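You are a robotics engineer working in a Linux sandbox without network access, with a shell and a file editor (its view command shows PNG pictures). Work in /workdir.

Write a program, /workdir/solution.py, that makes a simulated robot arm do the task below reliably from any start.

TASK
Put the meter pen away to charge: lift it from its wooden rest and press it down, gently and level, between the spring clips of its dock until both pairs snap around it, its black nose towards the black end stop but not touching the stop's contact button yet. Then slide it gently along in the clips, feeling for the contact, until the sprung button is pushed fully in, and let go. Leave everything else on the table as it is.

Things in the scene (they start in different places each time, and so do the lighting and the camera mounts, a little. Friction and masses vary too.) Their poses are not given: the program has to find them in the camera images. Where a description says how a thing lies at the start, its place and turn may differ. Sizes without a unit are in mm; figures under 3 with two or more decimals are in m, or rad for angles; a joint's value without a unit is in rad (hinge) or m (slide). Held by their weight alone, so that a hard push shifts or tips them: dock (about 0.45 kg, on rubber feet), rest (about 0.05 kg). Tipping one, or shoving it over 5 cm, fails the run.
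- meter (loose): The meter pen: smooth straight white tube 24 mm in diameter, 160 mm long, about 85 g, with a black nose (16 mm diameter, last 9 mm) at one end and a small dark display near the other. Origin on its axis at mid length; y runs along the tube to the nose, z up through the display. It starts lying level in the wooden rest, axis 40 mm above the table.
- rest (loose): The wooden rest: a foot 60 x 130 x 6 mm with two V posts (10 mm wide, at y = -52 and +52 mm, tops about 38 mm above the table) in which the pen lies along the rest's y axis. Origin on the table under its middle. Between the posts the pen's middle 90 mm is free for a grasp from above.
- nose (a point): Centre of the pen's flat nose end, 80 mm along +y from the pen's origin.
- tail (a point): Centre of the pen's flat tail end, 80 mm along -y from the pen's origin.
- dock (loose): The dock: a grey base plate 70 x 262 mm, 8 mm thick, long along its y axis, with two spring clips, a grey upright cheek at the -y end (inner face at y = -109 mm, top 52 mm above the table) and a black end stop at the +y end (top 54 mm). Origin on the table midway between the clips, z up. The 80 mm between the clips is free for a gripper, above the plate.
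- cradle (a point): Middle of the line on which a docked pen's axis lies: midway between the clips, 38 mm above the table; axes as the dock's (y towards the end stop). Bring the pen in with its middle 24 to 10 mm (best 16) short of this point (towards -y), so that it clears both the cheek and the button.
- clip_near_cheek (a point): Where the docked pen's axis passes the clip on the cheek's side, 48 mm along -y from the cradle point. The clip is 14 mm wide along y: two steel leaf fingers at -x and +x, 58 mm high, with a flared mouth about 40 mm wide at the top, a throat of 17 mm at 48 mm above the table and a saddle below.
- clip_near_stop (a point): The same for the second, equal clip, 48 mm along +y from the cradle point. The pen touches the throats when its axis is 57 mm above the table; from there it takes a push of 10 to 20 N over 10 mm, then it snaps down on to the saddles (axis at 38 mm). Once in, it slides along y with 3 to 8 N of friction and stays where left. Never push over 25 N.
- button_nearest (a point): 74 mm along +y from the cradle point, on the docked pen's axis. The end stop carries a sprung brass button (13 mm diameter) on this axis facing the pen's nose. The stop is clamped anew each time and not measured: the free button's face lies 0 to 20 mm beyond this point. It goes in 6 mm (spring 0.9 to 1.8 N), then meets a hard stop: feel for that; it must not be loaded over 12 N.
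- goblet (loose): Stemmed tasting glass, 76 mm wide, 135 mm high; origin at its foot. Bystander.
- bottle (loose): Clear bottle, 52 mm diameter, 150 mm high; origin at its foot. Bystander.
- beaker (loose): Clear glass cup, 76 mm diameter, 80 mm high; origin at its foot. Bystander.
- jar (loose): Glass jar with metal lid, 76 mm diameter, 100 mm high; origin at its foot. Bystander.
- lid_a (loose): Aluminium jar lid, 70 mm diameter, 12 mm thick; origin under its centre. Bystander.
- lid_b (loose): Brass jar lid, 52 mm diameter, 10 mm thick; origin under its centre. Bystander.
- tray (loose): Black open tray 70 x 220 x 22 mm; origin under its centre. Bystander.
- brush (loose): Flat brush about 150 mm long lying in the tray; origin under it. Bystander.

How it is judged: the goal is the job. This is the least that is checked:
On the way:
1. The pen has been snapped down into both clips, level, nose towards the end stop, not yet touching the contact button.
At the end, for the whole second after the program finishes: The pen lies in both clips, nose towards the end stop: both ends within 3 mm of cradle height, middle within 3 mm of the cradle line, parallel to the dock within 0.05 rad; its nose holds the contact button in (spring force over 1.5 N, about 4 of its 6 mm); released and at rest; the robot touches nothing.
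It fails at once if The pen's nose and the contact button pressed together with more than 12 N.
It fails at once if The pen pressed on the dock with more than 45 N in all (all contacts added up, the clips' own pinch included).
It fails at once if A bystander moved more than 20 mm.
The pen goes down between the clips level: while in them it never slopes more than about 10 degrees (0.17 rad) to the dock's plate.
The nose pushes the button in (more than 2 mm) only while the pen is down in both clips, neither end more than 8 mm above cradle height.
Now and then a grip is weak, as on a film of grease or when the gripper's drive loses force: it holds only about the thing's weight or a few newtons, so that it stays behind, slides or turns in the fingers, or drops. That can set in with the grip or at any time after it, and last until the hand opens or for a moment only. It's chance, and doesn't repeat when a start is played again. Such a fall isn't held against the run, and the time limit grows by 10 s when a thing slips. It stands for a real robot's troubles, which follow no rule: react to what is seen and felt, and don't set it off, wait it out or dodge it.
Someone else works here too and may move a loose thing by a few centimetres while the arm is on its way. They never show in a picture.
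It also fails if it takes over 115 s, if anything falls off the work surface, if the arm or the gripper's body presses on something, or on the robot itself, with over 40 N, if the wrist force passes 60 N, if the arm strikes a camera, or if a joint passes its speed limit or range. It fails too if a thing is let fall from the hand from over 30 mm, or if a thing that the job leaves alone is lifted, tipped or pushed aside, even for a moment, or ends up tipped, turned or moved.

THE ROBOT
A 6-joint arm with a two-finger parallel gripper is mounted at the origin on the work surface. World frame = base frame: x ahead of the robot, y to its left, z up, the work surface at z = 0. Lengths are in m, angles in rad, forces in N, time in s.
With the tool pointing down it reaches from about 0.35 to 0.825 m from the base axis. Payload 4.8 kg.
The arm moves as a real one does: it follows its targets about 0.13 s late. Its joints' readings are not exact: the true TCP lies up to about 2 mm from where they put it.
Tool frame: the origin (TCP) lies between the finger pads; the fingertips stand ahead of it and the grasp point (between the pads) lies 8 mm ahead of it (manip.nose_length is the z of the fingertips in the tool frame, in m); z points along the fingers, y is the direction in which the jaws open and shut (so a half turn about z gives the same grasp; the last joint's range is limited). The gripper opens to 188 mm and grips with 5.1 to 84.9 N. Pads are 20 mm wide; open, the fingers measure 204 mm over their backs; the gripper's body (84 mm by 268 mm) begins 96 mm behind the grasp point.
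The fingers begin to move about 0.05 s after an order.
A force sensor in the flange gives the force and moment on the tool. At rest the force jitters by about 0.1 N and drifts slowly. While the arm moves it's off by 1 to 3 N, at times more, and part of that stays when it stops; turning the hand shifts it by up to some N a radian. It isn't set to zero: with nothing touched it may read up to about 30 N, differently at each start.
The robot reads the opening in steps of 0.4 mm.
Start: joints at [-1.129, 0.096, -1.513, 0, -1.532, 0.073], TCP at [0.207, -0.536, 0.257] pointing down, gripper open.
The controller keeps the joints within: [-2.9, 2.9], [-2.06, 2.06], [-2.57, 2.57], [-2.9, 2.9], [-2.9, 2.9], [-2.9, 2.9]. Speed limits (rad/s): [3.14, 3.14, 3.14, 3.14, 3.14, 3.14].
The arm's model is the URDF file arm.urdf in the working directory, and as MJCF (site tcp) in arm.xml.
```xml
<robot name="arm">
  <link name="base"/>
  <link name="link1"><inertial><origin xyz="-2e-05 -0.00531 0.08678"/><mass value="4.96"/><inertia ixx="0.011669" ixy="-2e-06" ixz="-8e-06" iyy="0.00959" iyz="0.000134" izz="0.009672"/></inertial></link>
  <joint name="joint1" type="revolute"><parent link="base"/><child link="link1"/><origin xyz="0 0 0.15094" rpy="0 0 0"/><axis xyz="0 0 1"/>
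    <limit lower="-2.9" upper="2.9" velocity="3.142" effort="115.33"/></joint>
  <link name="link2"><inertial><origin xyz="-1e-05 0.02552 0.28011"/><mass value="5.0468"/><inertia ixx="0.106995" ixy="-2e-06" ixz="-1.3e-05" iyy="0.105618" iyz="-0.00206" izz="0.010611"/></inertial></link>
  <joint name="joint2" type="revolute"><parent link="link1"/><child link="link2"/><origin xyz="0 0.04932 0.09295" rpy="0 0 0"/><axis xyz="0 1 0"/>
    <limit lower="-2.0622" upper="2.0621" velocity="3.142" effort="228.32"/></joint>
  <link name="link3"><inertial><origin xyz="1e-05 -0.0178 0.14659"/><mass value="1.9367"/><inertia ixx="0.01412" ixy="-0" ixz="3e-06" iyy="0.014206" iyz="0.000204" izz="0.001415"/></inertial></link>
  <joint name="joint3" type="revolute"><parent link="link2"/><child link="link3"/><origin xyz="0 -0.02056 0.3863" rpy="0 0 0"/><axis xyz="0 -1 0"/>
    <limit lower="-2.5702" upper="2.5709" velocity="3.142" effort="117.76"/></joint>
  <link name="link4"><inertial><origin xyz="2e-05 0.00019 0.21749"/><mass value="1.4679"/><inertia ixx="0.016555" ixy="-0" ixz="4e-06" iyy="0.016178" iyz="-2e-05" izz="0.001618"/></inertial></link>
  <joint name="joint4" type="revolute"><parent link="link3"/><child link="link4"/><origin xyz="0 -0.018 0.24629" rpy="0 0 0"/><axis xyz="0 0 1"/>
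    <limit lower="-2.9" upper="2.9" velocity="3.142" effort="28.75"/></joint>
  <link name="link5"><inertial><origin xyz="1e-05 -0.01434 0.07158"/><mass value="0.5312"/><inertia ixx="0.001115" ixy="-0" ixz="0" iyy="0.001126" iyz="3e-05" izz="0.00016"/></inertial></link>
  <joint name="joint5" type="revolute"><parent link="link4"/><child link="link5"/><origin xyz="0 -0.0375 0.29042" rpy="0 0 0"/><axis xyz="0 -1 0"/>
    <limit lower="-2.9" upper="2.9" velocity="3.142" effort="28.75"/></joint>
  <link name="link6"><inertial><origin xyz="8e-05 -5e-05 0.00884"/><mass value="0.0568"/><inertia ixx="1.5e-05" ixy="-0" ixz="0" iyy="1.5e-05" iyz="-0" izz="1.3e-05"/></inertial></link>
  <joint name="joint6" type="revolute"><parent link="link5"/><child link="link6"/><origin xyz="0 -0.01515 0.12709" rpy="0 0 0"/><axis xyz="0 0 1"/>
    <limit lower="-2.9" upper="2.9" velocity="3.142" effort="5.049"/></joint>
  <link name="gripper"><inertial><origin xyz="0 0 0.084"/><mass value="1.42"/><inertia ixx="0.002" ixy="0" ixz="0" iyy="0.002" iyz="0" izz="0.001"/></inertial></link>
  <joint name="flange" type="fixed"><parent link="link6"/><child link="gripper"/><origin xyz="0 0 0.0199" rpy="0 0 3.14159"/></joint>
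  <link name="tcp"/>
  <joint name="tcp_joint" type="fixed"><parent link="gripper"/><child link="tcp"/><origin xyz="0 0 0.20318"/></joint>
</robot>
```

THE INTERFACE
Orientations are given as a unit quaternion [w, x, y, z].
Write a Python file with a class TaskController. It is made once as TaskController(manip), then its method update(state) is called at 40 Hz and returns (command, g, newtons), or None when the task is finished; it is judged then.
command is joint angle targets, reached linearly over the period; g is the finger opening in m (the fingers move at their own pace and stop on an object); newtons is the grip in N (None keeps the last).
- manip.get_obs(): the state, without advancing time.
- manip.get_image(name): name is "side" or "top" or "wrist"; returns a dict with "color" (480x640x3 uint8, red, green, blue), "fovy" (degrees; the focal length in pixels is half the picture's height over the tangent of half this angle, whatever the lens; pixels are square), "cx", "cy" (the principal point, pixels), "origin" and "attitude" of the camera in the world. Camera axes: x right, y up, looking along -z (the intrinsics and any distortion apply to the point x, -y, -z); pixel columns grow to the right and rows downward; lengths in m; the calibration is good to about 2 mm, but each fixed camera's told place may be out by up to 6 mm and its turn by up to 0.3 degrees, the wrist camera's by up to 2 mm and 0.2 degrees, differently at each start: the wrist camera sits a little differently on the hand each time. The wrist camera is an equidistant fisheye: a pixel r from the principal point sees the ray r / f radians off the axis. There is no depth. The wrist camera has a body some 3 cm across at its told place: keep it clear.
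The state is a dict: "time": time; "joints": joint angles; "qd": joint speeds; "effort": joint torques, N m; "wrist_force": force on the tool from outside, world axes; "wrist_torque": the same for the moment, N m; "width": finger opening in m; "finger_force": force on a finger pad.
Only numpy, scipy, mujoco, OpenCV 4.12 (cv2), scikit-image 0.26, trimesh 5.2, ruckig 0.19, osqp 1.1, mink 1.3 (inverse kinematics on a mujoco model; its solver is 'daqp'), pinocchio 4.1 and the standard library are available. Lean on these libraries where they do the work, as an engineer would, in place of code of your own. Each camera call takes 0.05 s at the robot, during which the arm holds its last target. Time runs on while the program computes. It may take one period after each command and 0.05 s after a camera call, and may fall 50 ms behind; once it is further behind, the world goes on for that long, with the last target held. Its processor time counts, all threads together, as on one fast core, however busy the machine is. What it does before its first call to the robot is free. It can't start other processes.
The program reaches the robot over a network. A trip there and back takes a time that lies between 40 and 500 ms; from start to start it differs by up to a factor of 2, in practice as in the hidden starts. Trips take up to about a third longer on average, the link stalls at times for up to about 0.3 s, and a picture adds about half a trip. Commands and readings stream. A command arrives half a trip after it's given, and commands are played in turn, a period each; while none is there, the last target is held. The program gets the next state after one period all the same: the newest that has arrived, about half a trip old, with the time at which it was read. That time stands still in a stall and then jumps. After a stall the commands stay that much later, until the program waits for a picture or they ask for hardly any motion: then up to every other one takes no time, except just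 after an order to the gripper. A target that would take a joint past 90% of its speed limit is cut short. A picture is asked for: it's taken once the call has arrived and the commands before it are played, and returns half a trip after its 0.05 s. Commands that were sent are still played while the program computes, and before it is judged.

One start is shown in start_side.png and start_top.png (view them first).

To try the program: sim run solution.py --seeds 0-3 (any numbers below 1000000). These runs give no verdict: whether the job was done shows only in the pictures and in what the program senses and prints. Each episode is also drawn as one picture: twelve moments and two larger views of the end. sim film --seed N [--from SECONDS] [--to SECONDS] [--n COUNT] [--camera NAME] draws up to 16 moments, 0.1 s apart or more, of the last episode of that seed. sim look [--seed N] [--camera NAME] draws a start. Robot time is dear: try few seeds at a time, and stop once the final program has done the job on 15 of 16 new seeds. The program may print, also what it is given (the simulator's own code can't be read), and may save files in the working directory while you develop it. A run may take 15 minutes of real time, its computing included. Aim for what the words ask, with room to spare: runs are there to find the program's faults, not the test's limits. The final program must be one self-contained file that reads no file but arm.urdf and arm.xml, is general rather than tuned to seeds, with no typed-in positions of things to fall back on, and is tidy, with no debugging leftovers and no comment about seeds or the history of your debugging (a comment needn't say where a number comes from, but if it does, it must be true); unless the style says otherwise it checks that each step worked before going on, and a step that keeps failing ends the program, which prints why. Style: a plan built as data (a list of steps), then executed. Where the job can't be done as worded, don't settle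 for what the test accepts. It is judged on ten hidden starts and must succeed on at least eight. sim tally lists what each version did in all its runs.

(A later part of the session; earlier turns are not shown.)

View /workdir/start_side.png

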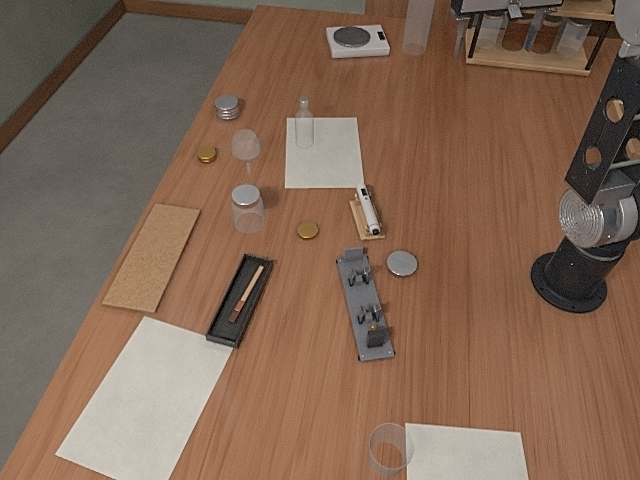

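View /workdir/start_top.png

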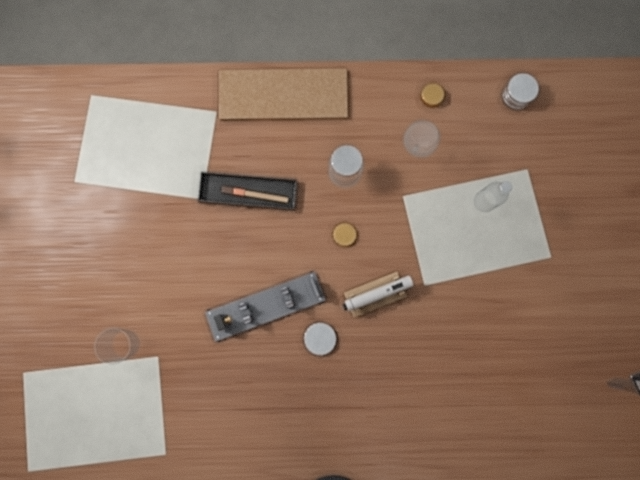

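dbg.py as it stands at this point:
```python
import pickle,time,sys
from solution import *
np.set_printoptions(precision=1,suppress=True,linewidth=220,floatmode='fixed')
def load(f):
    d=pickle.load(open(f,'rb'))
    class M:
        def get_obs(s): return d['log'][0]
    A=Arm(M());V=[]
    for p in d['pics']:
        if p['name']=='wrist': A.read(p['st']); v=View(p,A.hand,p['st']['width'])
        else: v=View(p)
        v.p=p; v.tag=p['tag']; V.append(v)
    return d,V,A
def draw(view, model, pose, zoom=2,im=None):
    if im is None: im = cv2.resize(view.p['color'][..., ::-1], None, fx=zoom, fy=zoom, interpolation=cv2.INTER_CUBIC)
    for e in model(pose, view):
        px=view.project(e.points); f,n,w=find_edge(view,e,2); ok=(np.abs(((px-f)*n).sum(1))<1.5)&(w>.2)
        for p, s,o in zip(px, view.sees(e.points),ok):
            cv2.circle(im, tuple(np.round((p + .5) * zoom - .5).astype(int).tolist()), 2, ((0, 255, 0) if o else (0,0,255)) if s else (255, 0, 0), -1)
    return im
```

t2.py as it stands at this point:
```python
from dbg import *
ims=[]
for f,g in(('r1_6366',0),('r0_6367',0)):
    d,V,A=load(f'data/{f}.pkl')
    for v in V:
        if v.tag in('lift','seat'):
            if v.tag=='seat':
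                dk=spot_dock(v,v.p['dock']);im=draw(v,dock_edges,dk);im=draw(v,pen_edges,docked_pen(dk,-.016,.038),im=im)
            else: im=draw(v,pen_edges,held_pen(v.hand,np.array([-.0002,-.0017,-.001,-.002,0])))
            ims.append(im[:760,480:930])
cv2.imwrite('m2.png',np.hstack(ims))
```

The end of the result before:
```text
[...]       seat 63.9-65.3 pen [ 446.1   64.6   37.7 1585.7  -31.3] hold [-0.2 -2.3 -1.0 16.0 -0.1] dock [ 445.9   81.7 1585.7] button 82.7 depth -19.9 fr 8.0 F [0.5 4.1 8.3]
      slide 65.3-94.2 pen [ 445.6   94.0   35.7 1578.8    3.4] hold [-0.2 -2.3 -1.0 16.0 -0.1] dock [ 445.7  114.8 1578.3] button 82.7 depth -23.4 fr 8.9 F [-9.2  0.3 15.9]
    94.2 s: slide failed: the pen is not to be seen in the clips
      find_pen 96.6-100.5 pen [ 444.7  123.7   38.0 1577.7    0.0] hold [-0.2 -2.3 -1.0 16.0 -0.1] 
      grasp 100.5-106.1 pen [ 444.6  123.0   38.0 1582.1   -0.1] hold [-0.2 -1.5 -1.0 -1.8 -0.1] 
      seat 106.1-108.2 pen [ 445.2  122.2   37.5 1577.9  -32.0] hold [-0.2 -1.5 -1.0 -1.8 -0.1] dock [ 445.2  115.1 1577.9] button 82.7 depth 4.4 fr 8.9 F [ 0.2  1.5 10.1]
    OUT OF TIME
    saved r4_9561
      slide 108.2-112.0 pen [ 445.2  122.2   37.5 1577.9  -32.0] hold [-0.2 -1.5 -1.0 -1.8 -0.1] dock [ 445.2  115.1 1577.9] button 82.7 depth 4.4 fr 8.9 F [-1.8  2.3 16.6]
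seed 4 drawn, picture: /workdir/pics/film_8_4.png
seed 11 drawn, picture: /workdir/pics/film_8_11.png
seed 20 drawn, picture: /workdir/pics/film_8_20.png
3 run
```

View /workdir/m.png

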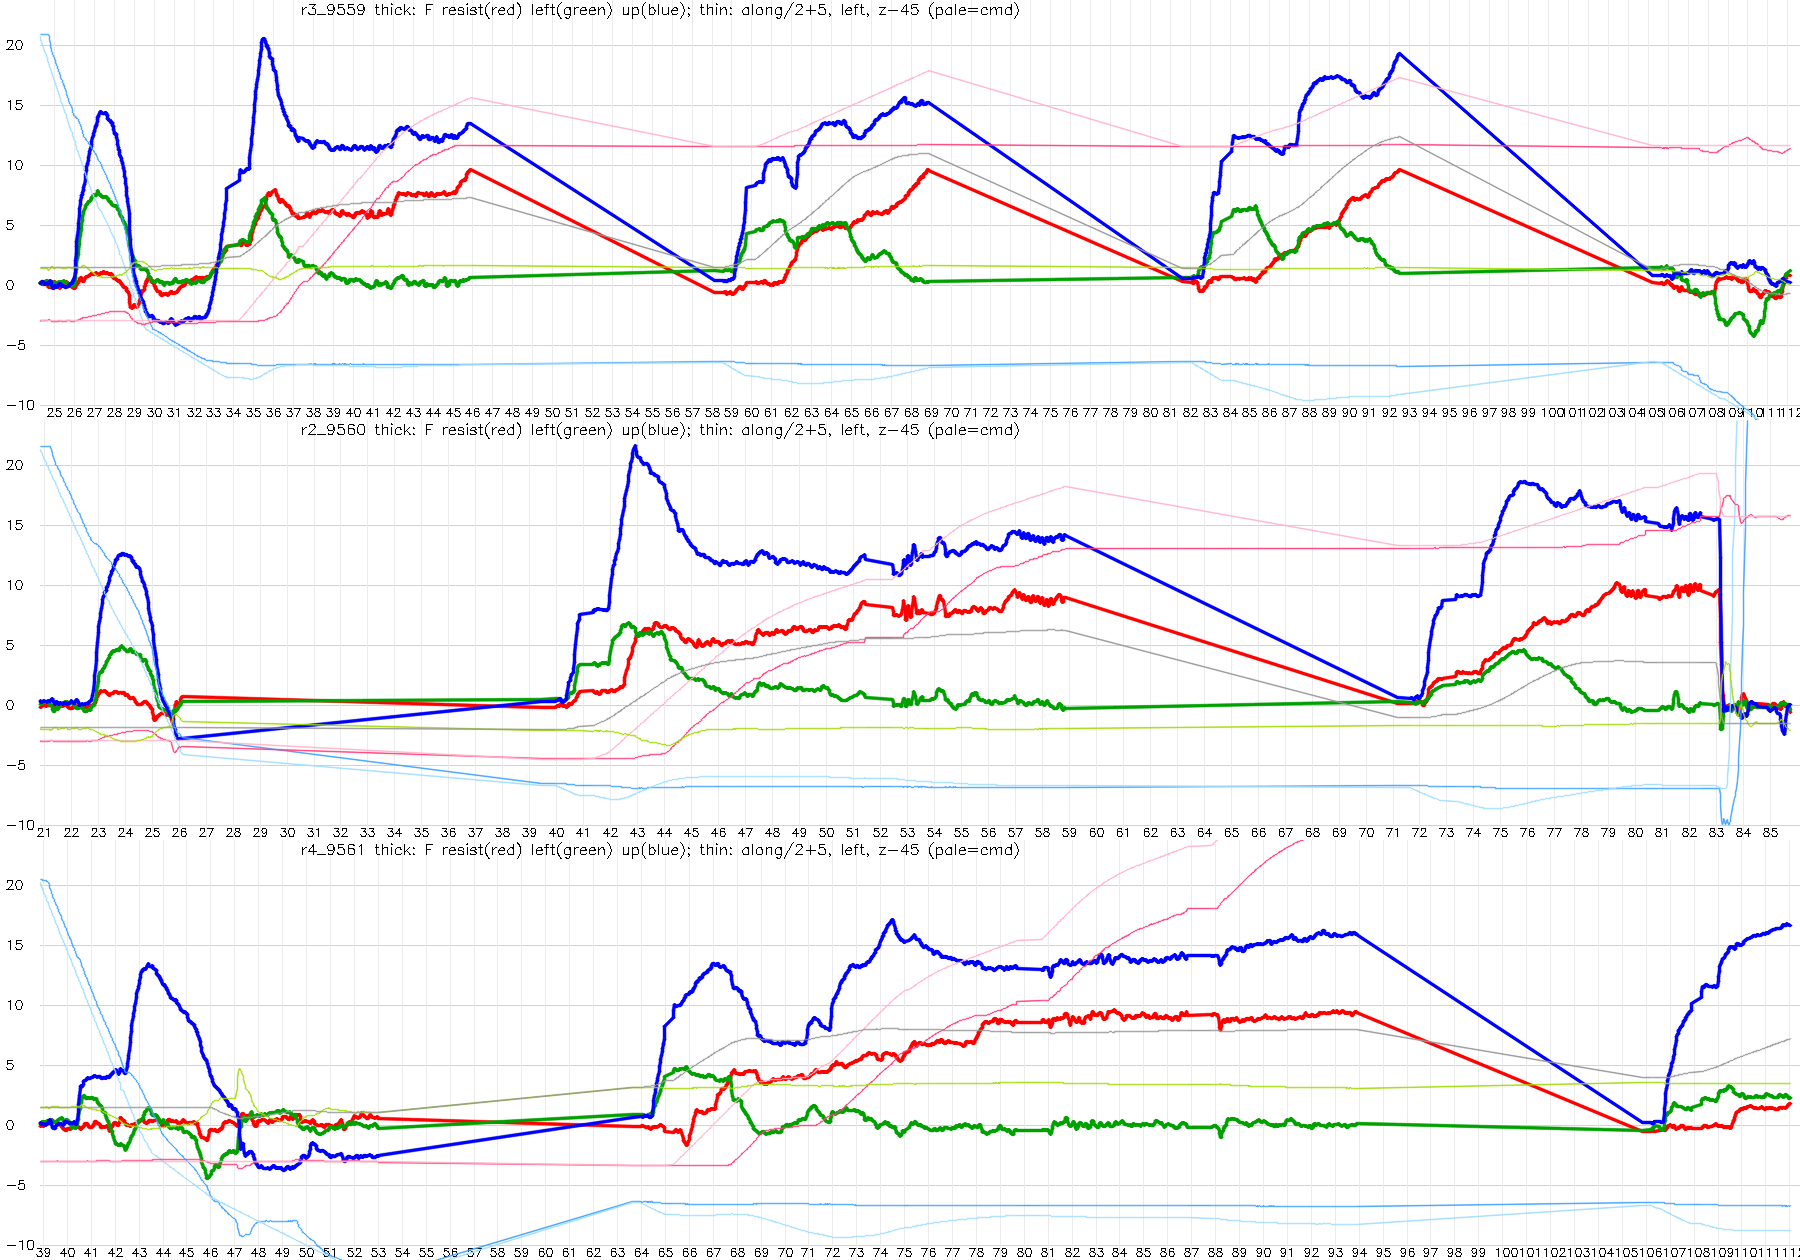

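```bash
cd /workdir; cat > t.py <<'E'
from dbg import *
for f,t0,t1 in(('r3_9559',31,46),('r2_9560',39.5,48)):
    d,V,A=load(f'data/{f}.pkl');L=d['log'];m=A.kinematics.model;D=mujoco.MjData(m);Q=[]
    for l in L: A.aim(l['cmd']);Q.append(A.joints.copy())
    print(f)
    for k,l in enumerate(L):
        if t0<l['time']<t1 and k%16==0:
            D.qpos[:]=l['joints'];mujoco.mj_forward(m,D);jp=np.zeros((3,6));mujoco.mj_jacSite(m,D,jp,None,0)
            print(f"{l['time']:.1f} dq",(l['joints']-L[k-16]['joints'])*1000,'err',(Q[k-12]-l['joints'])*1000,'fric',l['effort']-D.qfrc_bias+jp.T@l['F'],'F',frame(l['dock'][2])@l['F'])
ims=[]
for f in('r3_9559','r2_9560','r4_9561'):
    d,V,A=load(f'data/{f}.pkl');S=[v for v in V if v.tag in('seat','slide')];row=[]
    for v in (S[0],S[1],S[-1]):
        dk=spot_dock(v,v.p['dock']);F=frame(dk[2]);st=.0001
        U,W=np.meshgrid(np.arange(.05,.115,st),np.arange(.014,-.014,-st));P=np.array([*dk[:2],.038])+U[...,None]*F[0]+W[...,None]*F[1]
        im=cv2.remap(v.p['color'],v.project(P).astype(np.float32),None,cv2.INTER_CUBIC)
        for u in range(50,115): x=(u-50)*10;cv2.line(im,(x,0),(x,18 if u%5==0 else 8),(0,255,0)); u%10 or cv2.putText(im,str(u),(x-10,32),0,.45,(0,255,0))
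        x=int((d['button']-.05)/st);cv2.line(im,(x,200),(x,280),(255,0,0));row.append(im[:280,:640])
    ims.append(np.hstack(row))
cv2.imwrite('m.png',np.vstack(ims)[...,::-1])
E
python t.py
```

View /workdir/m.png

```text
r3_9559
31.4 dq [-0.0  0.4 -0.4 -0.1  0.6  0.3] err [ 0.6  0.1 -0.1  0.1  0.3  0.2] fric [ 1.1 11.4 -5.4 -1.0  0.9  0.2] F [ 0.1  0.3 -2.9]
31.8 dq [-0.0  0.4 -0.4 -0.1  0.8  0.3] err [ 0.7  0.1 -0.1  0.0  0.3  0.1] fric [ 2.8 11.3 -5.5 -1.1  0.8  0.2] F [-0.3  0.3 -2.7]
32.2 dq [ 0.0  0.4 -0.4 -0.0  0.9  0.4] err [ 0.8  0.1 -0.1 -0.1  0.2 -0.0] fric [ 4.7 11.5 -5.7 -1.2  0.8  0.2] F [-0.7  0.4 -2.7]
32.5 dq [ 0.4  0.4 -0.3 -0.7  0.7  0.3] err [ 0.4  0.1 -0.1  0.4  0.2 -0.0] fric [ 4.4 11.4 -5.7 -0.9  0.8  0.2] F [-0.6  0.5 -2.6]
33.0 dq [ 0.0  0.2 -0.1 -0.2  0.4  0.2] err [ 0.4  0.3 -0.4  0.4  0.6  0.1] fric [ 4.4 11.4 -5.7 -0.8  0.8  0.2] F [-1.2  1.2 -0.4]
33.4 dq [ 0.1  0.0 -0.2 -0.3  0.4  0.3] err [ 0.5  0.6 -0.7  0.5  0.9  0.2] fric [ 4.3 11.1 -5.4 -0.9  1.0  0.2] F [-2.2  2.1  3.9]
34.4 dq [ 0.3 -0.1 -0.6 -1.0  0.7  1.0] err [ 0.5  0.8 -0.9  1.3  0.9 -0.3] fric [ 4.4  9.5 -5.0 -0.9  1.0  0.2] F [-3.3  3.8  9.6]
34.8 dq [ 0.0  0.1  0.0 -0.1 -0.1  0.7] err [ 2.1  1.7 -0.1  1.0  0.8  0.8] fric [ 4.3 11.0 -3.1 -1.0  0.9  0.2] F [-3.4  3.7  9.8]
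35.1 dq [ 1.0  1.0  0.4 -2.3 -0.5  2.6] err [3.5 2.9 1.6 3.0 0.7 0.9] fric [ 4.2 10.4  2.2 -0.8 -0.0  0.2] F [-5.5  6.0 16.7]
35.6 dq [ 0.6  1.1  0.8 -1.5 -0.3  2.7] err [ 5.6  3.4  2.9  4.1 -0.2  0.8] fric [ 4.8  9.6  5.3 -0.8 -0.9  0.2] F [-6.6  7.2 20.3]
36.0 dq [ 1.8  1.8  1.4 -3.8 -0.8  3.0] err [ 6.6  3.0  3.8  7.6 -0.9  0.4] fric [ 4.4  9.6  5.4 -0.9 -1.3  0.2] F [-7.8  5.6 18.4]
36.4 dq [ 2.3  2.0  1.6 -3.4 -0.4  2.6] err [ 6.9  2.4  4.5 10.7 -1.9  0.3] fric [ 4.7 10.2  5.6 -0.8 -1.3  0.2] F [-7.1  3.9 15.3]
36.8 dq [ 2.5  2.0  2.2 -0.8 -0.4  2.7] err [ 6.9  2.1  4.6 11.1 -2.7  0.1] fric [ 4.2 10.4  5.4 -0.9 -1.2  0.1] F [-6.6  2.4 13.3]
37.2 dq [2.4 2.1 2.5 0.4 0.1 2.2] err [ 6.8  2.2  4.8 10.4 -3.7  0.1] fric [ 4.3 10.6  5.3 -0.9 -1.2  0.1] F [-5.9  2.0 12.3]
37.6 dq [ 1.8  2.1  2.4 -0.4 -1.1  1.9] err [ 7.2  2.4  5.1 10.5 -3.5  0.5] fric [ 4.5 10.6  5.4 -1.1 -1.1  0.2] F [-5.8  1.6 12.1]
38.0 dq [ 1.3  1.5  1.6 -0.6 -0.2  1.3] err [ 7.4  2.6  5.4 10.9 -3.9  0.7] fric [ 4.2 10.9  4.9 -0.8 -1.3  0.1] F [-6.1  1.7 11.4]
38.4 dq [ 1.8  2.5  2.8 -0.6 -1.0  2.0] err [ 7.6  2.7  5.6 11.3 -3.7  0.7] fric [ 4.3 10.5  5.5 -1.0 -1.1  0.2] F [-6.2  1.1 12.0]
38.8 dq [ 1.9  2.6  2.9 -0.5 -0.7  2.0] err [ 7.7  2.7  5.6 11.5 -3.9  0.7] fric [ 4.5 10.6  5.4 -0.9 -1.1  0.2] F [-6.0  0.8 11.6]
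39.2 dq [ 1.8  2.7  3.1 -0.3 -0.7  1.9] err [ 7.8  2.7  5.6 11.6 -3.9  0.7] fric [ 4.6 10.6  5.5 -0.9 -1.1  0.2] F [-5.9  0.7 11.5]
39.6 dq [ 1.9  2.7  3.1 -0.3 -0.7  1.9] err [ 7.8  2.7  5.6 11.7 -4.0  0.7] fric [ 4.6 10.7  5.3 -0.8 -1.1  0.2] F [-6.0  0.6 11.3]
40.0 dq [ 1.9  2.8  3.2 -0.3 -0.8  1.9] err [ 7.8  2.7  5.6 11.8 -4.1  0.6] fric [ 4.8 10.5  5.6 -0.8 -1.0  0.2] F [-5.7  0.5 11.5]
40.4 dq [ 1.8  2.7  3.1 -0.3 -0.8  1.8] err [ 7.9  2.7  5.6 11.9 -4.1  0.7] fric [ 4.5 10.6  5.4 -0.9 -1.2  0.2] F [-6.2  0.4 11.6]
40.8 dq [ 1.8  2.7  3.1 -0.0 -0.1  1.7] err [ 7.7  2.7  5.5 11.7 -4.7  0.6] fric [ 4.4 10.5  5.6 -1.0 -1.2  0.2] F [-5.7  0.0 11.4]
41.2 dq [ 1.8  3.0  3.5 -0.0 -0.8  1.8] err [ 7.6  2.5  5.3 11.5 -4.7  0.5] fric [ 4.7 10.8  5.2 -1.0 -1.3  0.2] F [-5.7  0.5 11.2]
41.6 dq [ 1.8  2.9  3.3 -0.5 -1.1  1.8] err [ 7.6  2.5  5.2 11.8 -4.4  0.5] fric [ 4.3 10.5  5.5 -1.0 -1.3  0.2] F [-6.0  0.2 11.7]
42.0 dq [ 1.5  2.6  3.0 -0.1 -1.1  1.5] err [ 7.6  2.4  5.1 11.8 -4.0  0.5] fric [ 4.5 10.6  5.5 -1.1 -1.1  0.2] F [-6.3  0.0 11.9]
42.4 dq [ 1.1  2.2  2.5 -0.9 -2.1  1.4] err [ 7.9  2.4  5.1 12.5 -2.6  0.4] fric [ 4.4 10.4  5.6 -1.0 -1.2  0.1] F [-7.7  0.8 13.2]
42.8 dq [ 1.5  2.4  2.7 -0.3 -0.8  1.5] err [ 7.7  2.0  4.7 12.6 -2.5  0.1] fric [ 4.3 10.3  5.8 -1.1 -1.1  0.2] F [-7.6  0.1 13.1]
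43.2 dq [ 1.1  1.8  2.1 -0.1 -0.6  1.1] err [ 7.8  1.8  4.7 12.6 -2.6  0.1] fric [ 4.7 10.5  5.6 -1.0 -1.1  0.2] F [-7.6  0.2 12.6]
43.6 dq [ 0.9  1.5  1.8 -0.0 -0.5  0.9] err [ 7.8  1.8  4.7 12.6 -2.6  0.1] fric [ 4.7 10.6  5.6 -1.1 -1.1  0.2] F [-7.5  0.2 12.4]
44.0 dq [ 0.8  1.3  1.6  0.0 -0.2  0.8] err [ 7.8  1.7  4.6 12.5 -2.8  0.1] fric [ 4.6 10.6  5.5 -1.1 -1.3  0.2] F [-7.6  0.1 12.3]
44.4 dq [ 0.7  1.1  1.3 -0.4 -0.8  0.7] err [ 7.9  1.7  4.7 12.8 -2.4 -0.0] fric [ 4.8 10.8  5.4 -0.9 -1.3  0.2] F [-7.6  0.5 12.2]
44.8 dq [ 0.6  1.1  1.3 -0.0 -0.5  0.6] err [ 8.0  1.7  4.7 12.8 -2.3  0.0] fric [ 4.7 10.5  5.7 -1.0 -1.1  0.2] F [-7.6  0.0 12.5]
45.2 dq [ 0.6  1.0  1.2 -0.1 -0.4  0.6] err [ 8.0  1.7  4.7 12.8 -2.2  0.1] fric [ 4.9 10.7  5.5 -1.0 -1.1  0.2] F [-7.8  0.2 12.3]
45.6 dq [ 0.4  0.9  1.0 -0.7 -1.3  0.7] err [ 8.3  1.8  4.9 13.4 -1.3 -0.0] fric [ 4.8 10.7  5.5 -0.9 -1.2  0.2] F [-8.9  0.4 12.9]
r2_9560
40.2 dq [ 0.0 -0.0 -0.0  0.0 -0.0 -0.1] err [ 0.0  0.0 -0.1  0.0 -0.0 -0.3] fric [-4.0 11.2 -6.3 -0.9  0.7 -0.0] F [-0.1  0.4  0.4]
40.6 dq [ 0.0 -0.1 -0.2 -0.1  0.3  0.1] err [ 0.1  0.6 -0.2 -0.0  0.4  0.0] fric [-3.6 12.6 -5.4 -1.0  0.9 -0.1] F [-0.1  1.0  2.6]
41.4 dq [ 0.1  0.5  0.3 -0.3 -0.2  0.3] err [ 0.2  0.4 -1.0  0.1  1.4  0.2] fric [-2.3  9.9 -5.8 -1.1  1.1  0.1] F [-1.0  3.5  7.9]
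41.9 dq [ 0.0  0.0  0.0 -0.0  0.0  0.3] err [ 1.4  1.0 -1.0 -0.2  1.6  1.4] fric [-0.5 12.1 -5.3 -1.1  1.0  0.1] F [-1.1  3.5  7.9]
42.2 dq [ 0.2  0.7  0.4 -0.6 -0.2  0.1] err [ 2.9  1.4 -0.7  0.1  1.9  3.2] fric [ 3.1 10.0 -2.4 -0.9  0.8  0.2] F [-1.3  5.8 12.8]
42.6 dq [ 1.2  1.1  0.4 -2.6 -0.5  1.3] err [4.6 2.5 1.0 2.3 1.8 5.1] fric [ 4.5  9.9  2.8 -0.8  0.0  0.2] F [-3.4  6.9 18.7]
43.0 dq [ 1.3  1.6  1.0 -2.9 -0.3  2.3] err [6.4 2.8 2.5 4.9 0.9 5.8] fric [ 4.3  9.3  4.7 -0.8 -0.9  0.1] F [-5.8  5.9 20.7]
43.5 dq [-0.1  1.9  2.0  0.1 -1.0 -0.4] err [9.5 2.6 3.0 4.5 0.4 9.1] fric [ 4.2  9.6  4.7 -0.8 -1.4  0.2] F [-6.3  6.1 19.7]
43.9 dq [ 0.1  1.9  2.1  0.0 -1.8  2.3] err [12.3  2.5  3.5  4.2  0.9  9.7] fric [ 4.2  9.9  4.6 -0.8 -1.3  0.2] F [-6.5  6.1 18.6]
44.2 dq [ 1.6  2.2  1.9 -1.4 -0.4  3.4] err [13.6  2.2  4.0  5.3  0.0  9.2] fric [ 4.4  9.8  4.9 -0.8 -1.4  0.2] F [-6.5  3.8 16.4]
44.6 dq [ 2.8  2.4  2.4  0.0 -0.4  3.0] err [13.7  1.9  4.2  5.0 -0.7  9.0] fric [ 4.4 10.0  4.7 -0.8 -1.2  0.2] F [-5.5  3.0 14.6]
45.1 dq [2.7 2.6 2.6 0.0 0.1 2.8] err [13.5  1.8  4.2  4.6 -1.6  8.8] fric [ 4.2 10.3  4.6 -0.9 -1.4  0.2] F [-5.2  2.3 13.2]
45.5 dq [ 2.4  2.8  2.7 -0.5 -0.6  2.6] err [13.5  1.7  4.3  4.8 -1.6  8.7] fric [ 4.3 10.4  4.5 -0.8 -1.3  0.1] F [-5.0  2.1 12.6]
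45.9 dq [ 2.0  2.9  2.7 -0.8 -0.6  2.5] err [13.8  1.7  4.5  5.3 -1.5  8.6] fric [ 4.3 10.6  4.3 -0.7 -1.3  0.1] F [-5.4  1.5 11.9]
46.2 dq [ 1.8  2.6  2.5 -0.4  0.0  2.0] err [14.2  2.1  5.0  5.4 -2.0  8.9] fric [ 4.3 10.4  4.6 -0.8 -1.4  0.2] F [-5.2  1.1 11.9]
46.6 dq [ 1.9  3.0  2.8 -0.8 -0.7  2.3] err [14.2  2.1  5.0  5.9 -1.7  8.6] fric [ 4.3 10.3  4.8 -0.9 -1.2  0.1] F [-5.1  0.6 11.9]
47.0 dq [ 2.0  3.1  3.0 -0.4 -0.0  2.1] err [14.1  1.9  4.9  6.0 -2.1  8.5] fric [ 4.3 10.3  4.7 -0.8 -1.3  0.2] F [-5.3  0.9 12.0]
47.5 dq [ 1.6  2.6  2.4 -1.6 -1.9  2.6] err [14.1  1.9  5.0  7.4 -0.5  7.7] fric [ 4.3 10.4  4.7 -0.9 -1.3  0.2] F [-6.2  1.5 12.6]
47.9 dq [ 1.7  2.6  2.4 -0.8 -0.2  2.0] err [14.0  1.5  4.8  7.9 -0.8  7.3] fric [ 4.5 10.3  4.9 -1.0 -1.3  0.1] F [-6.1  1.7 12.6]
```

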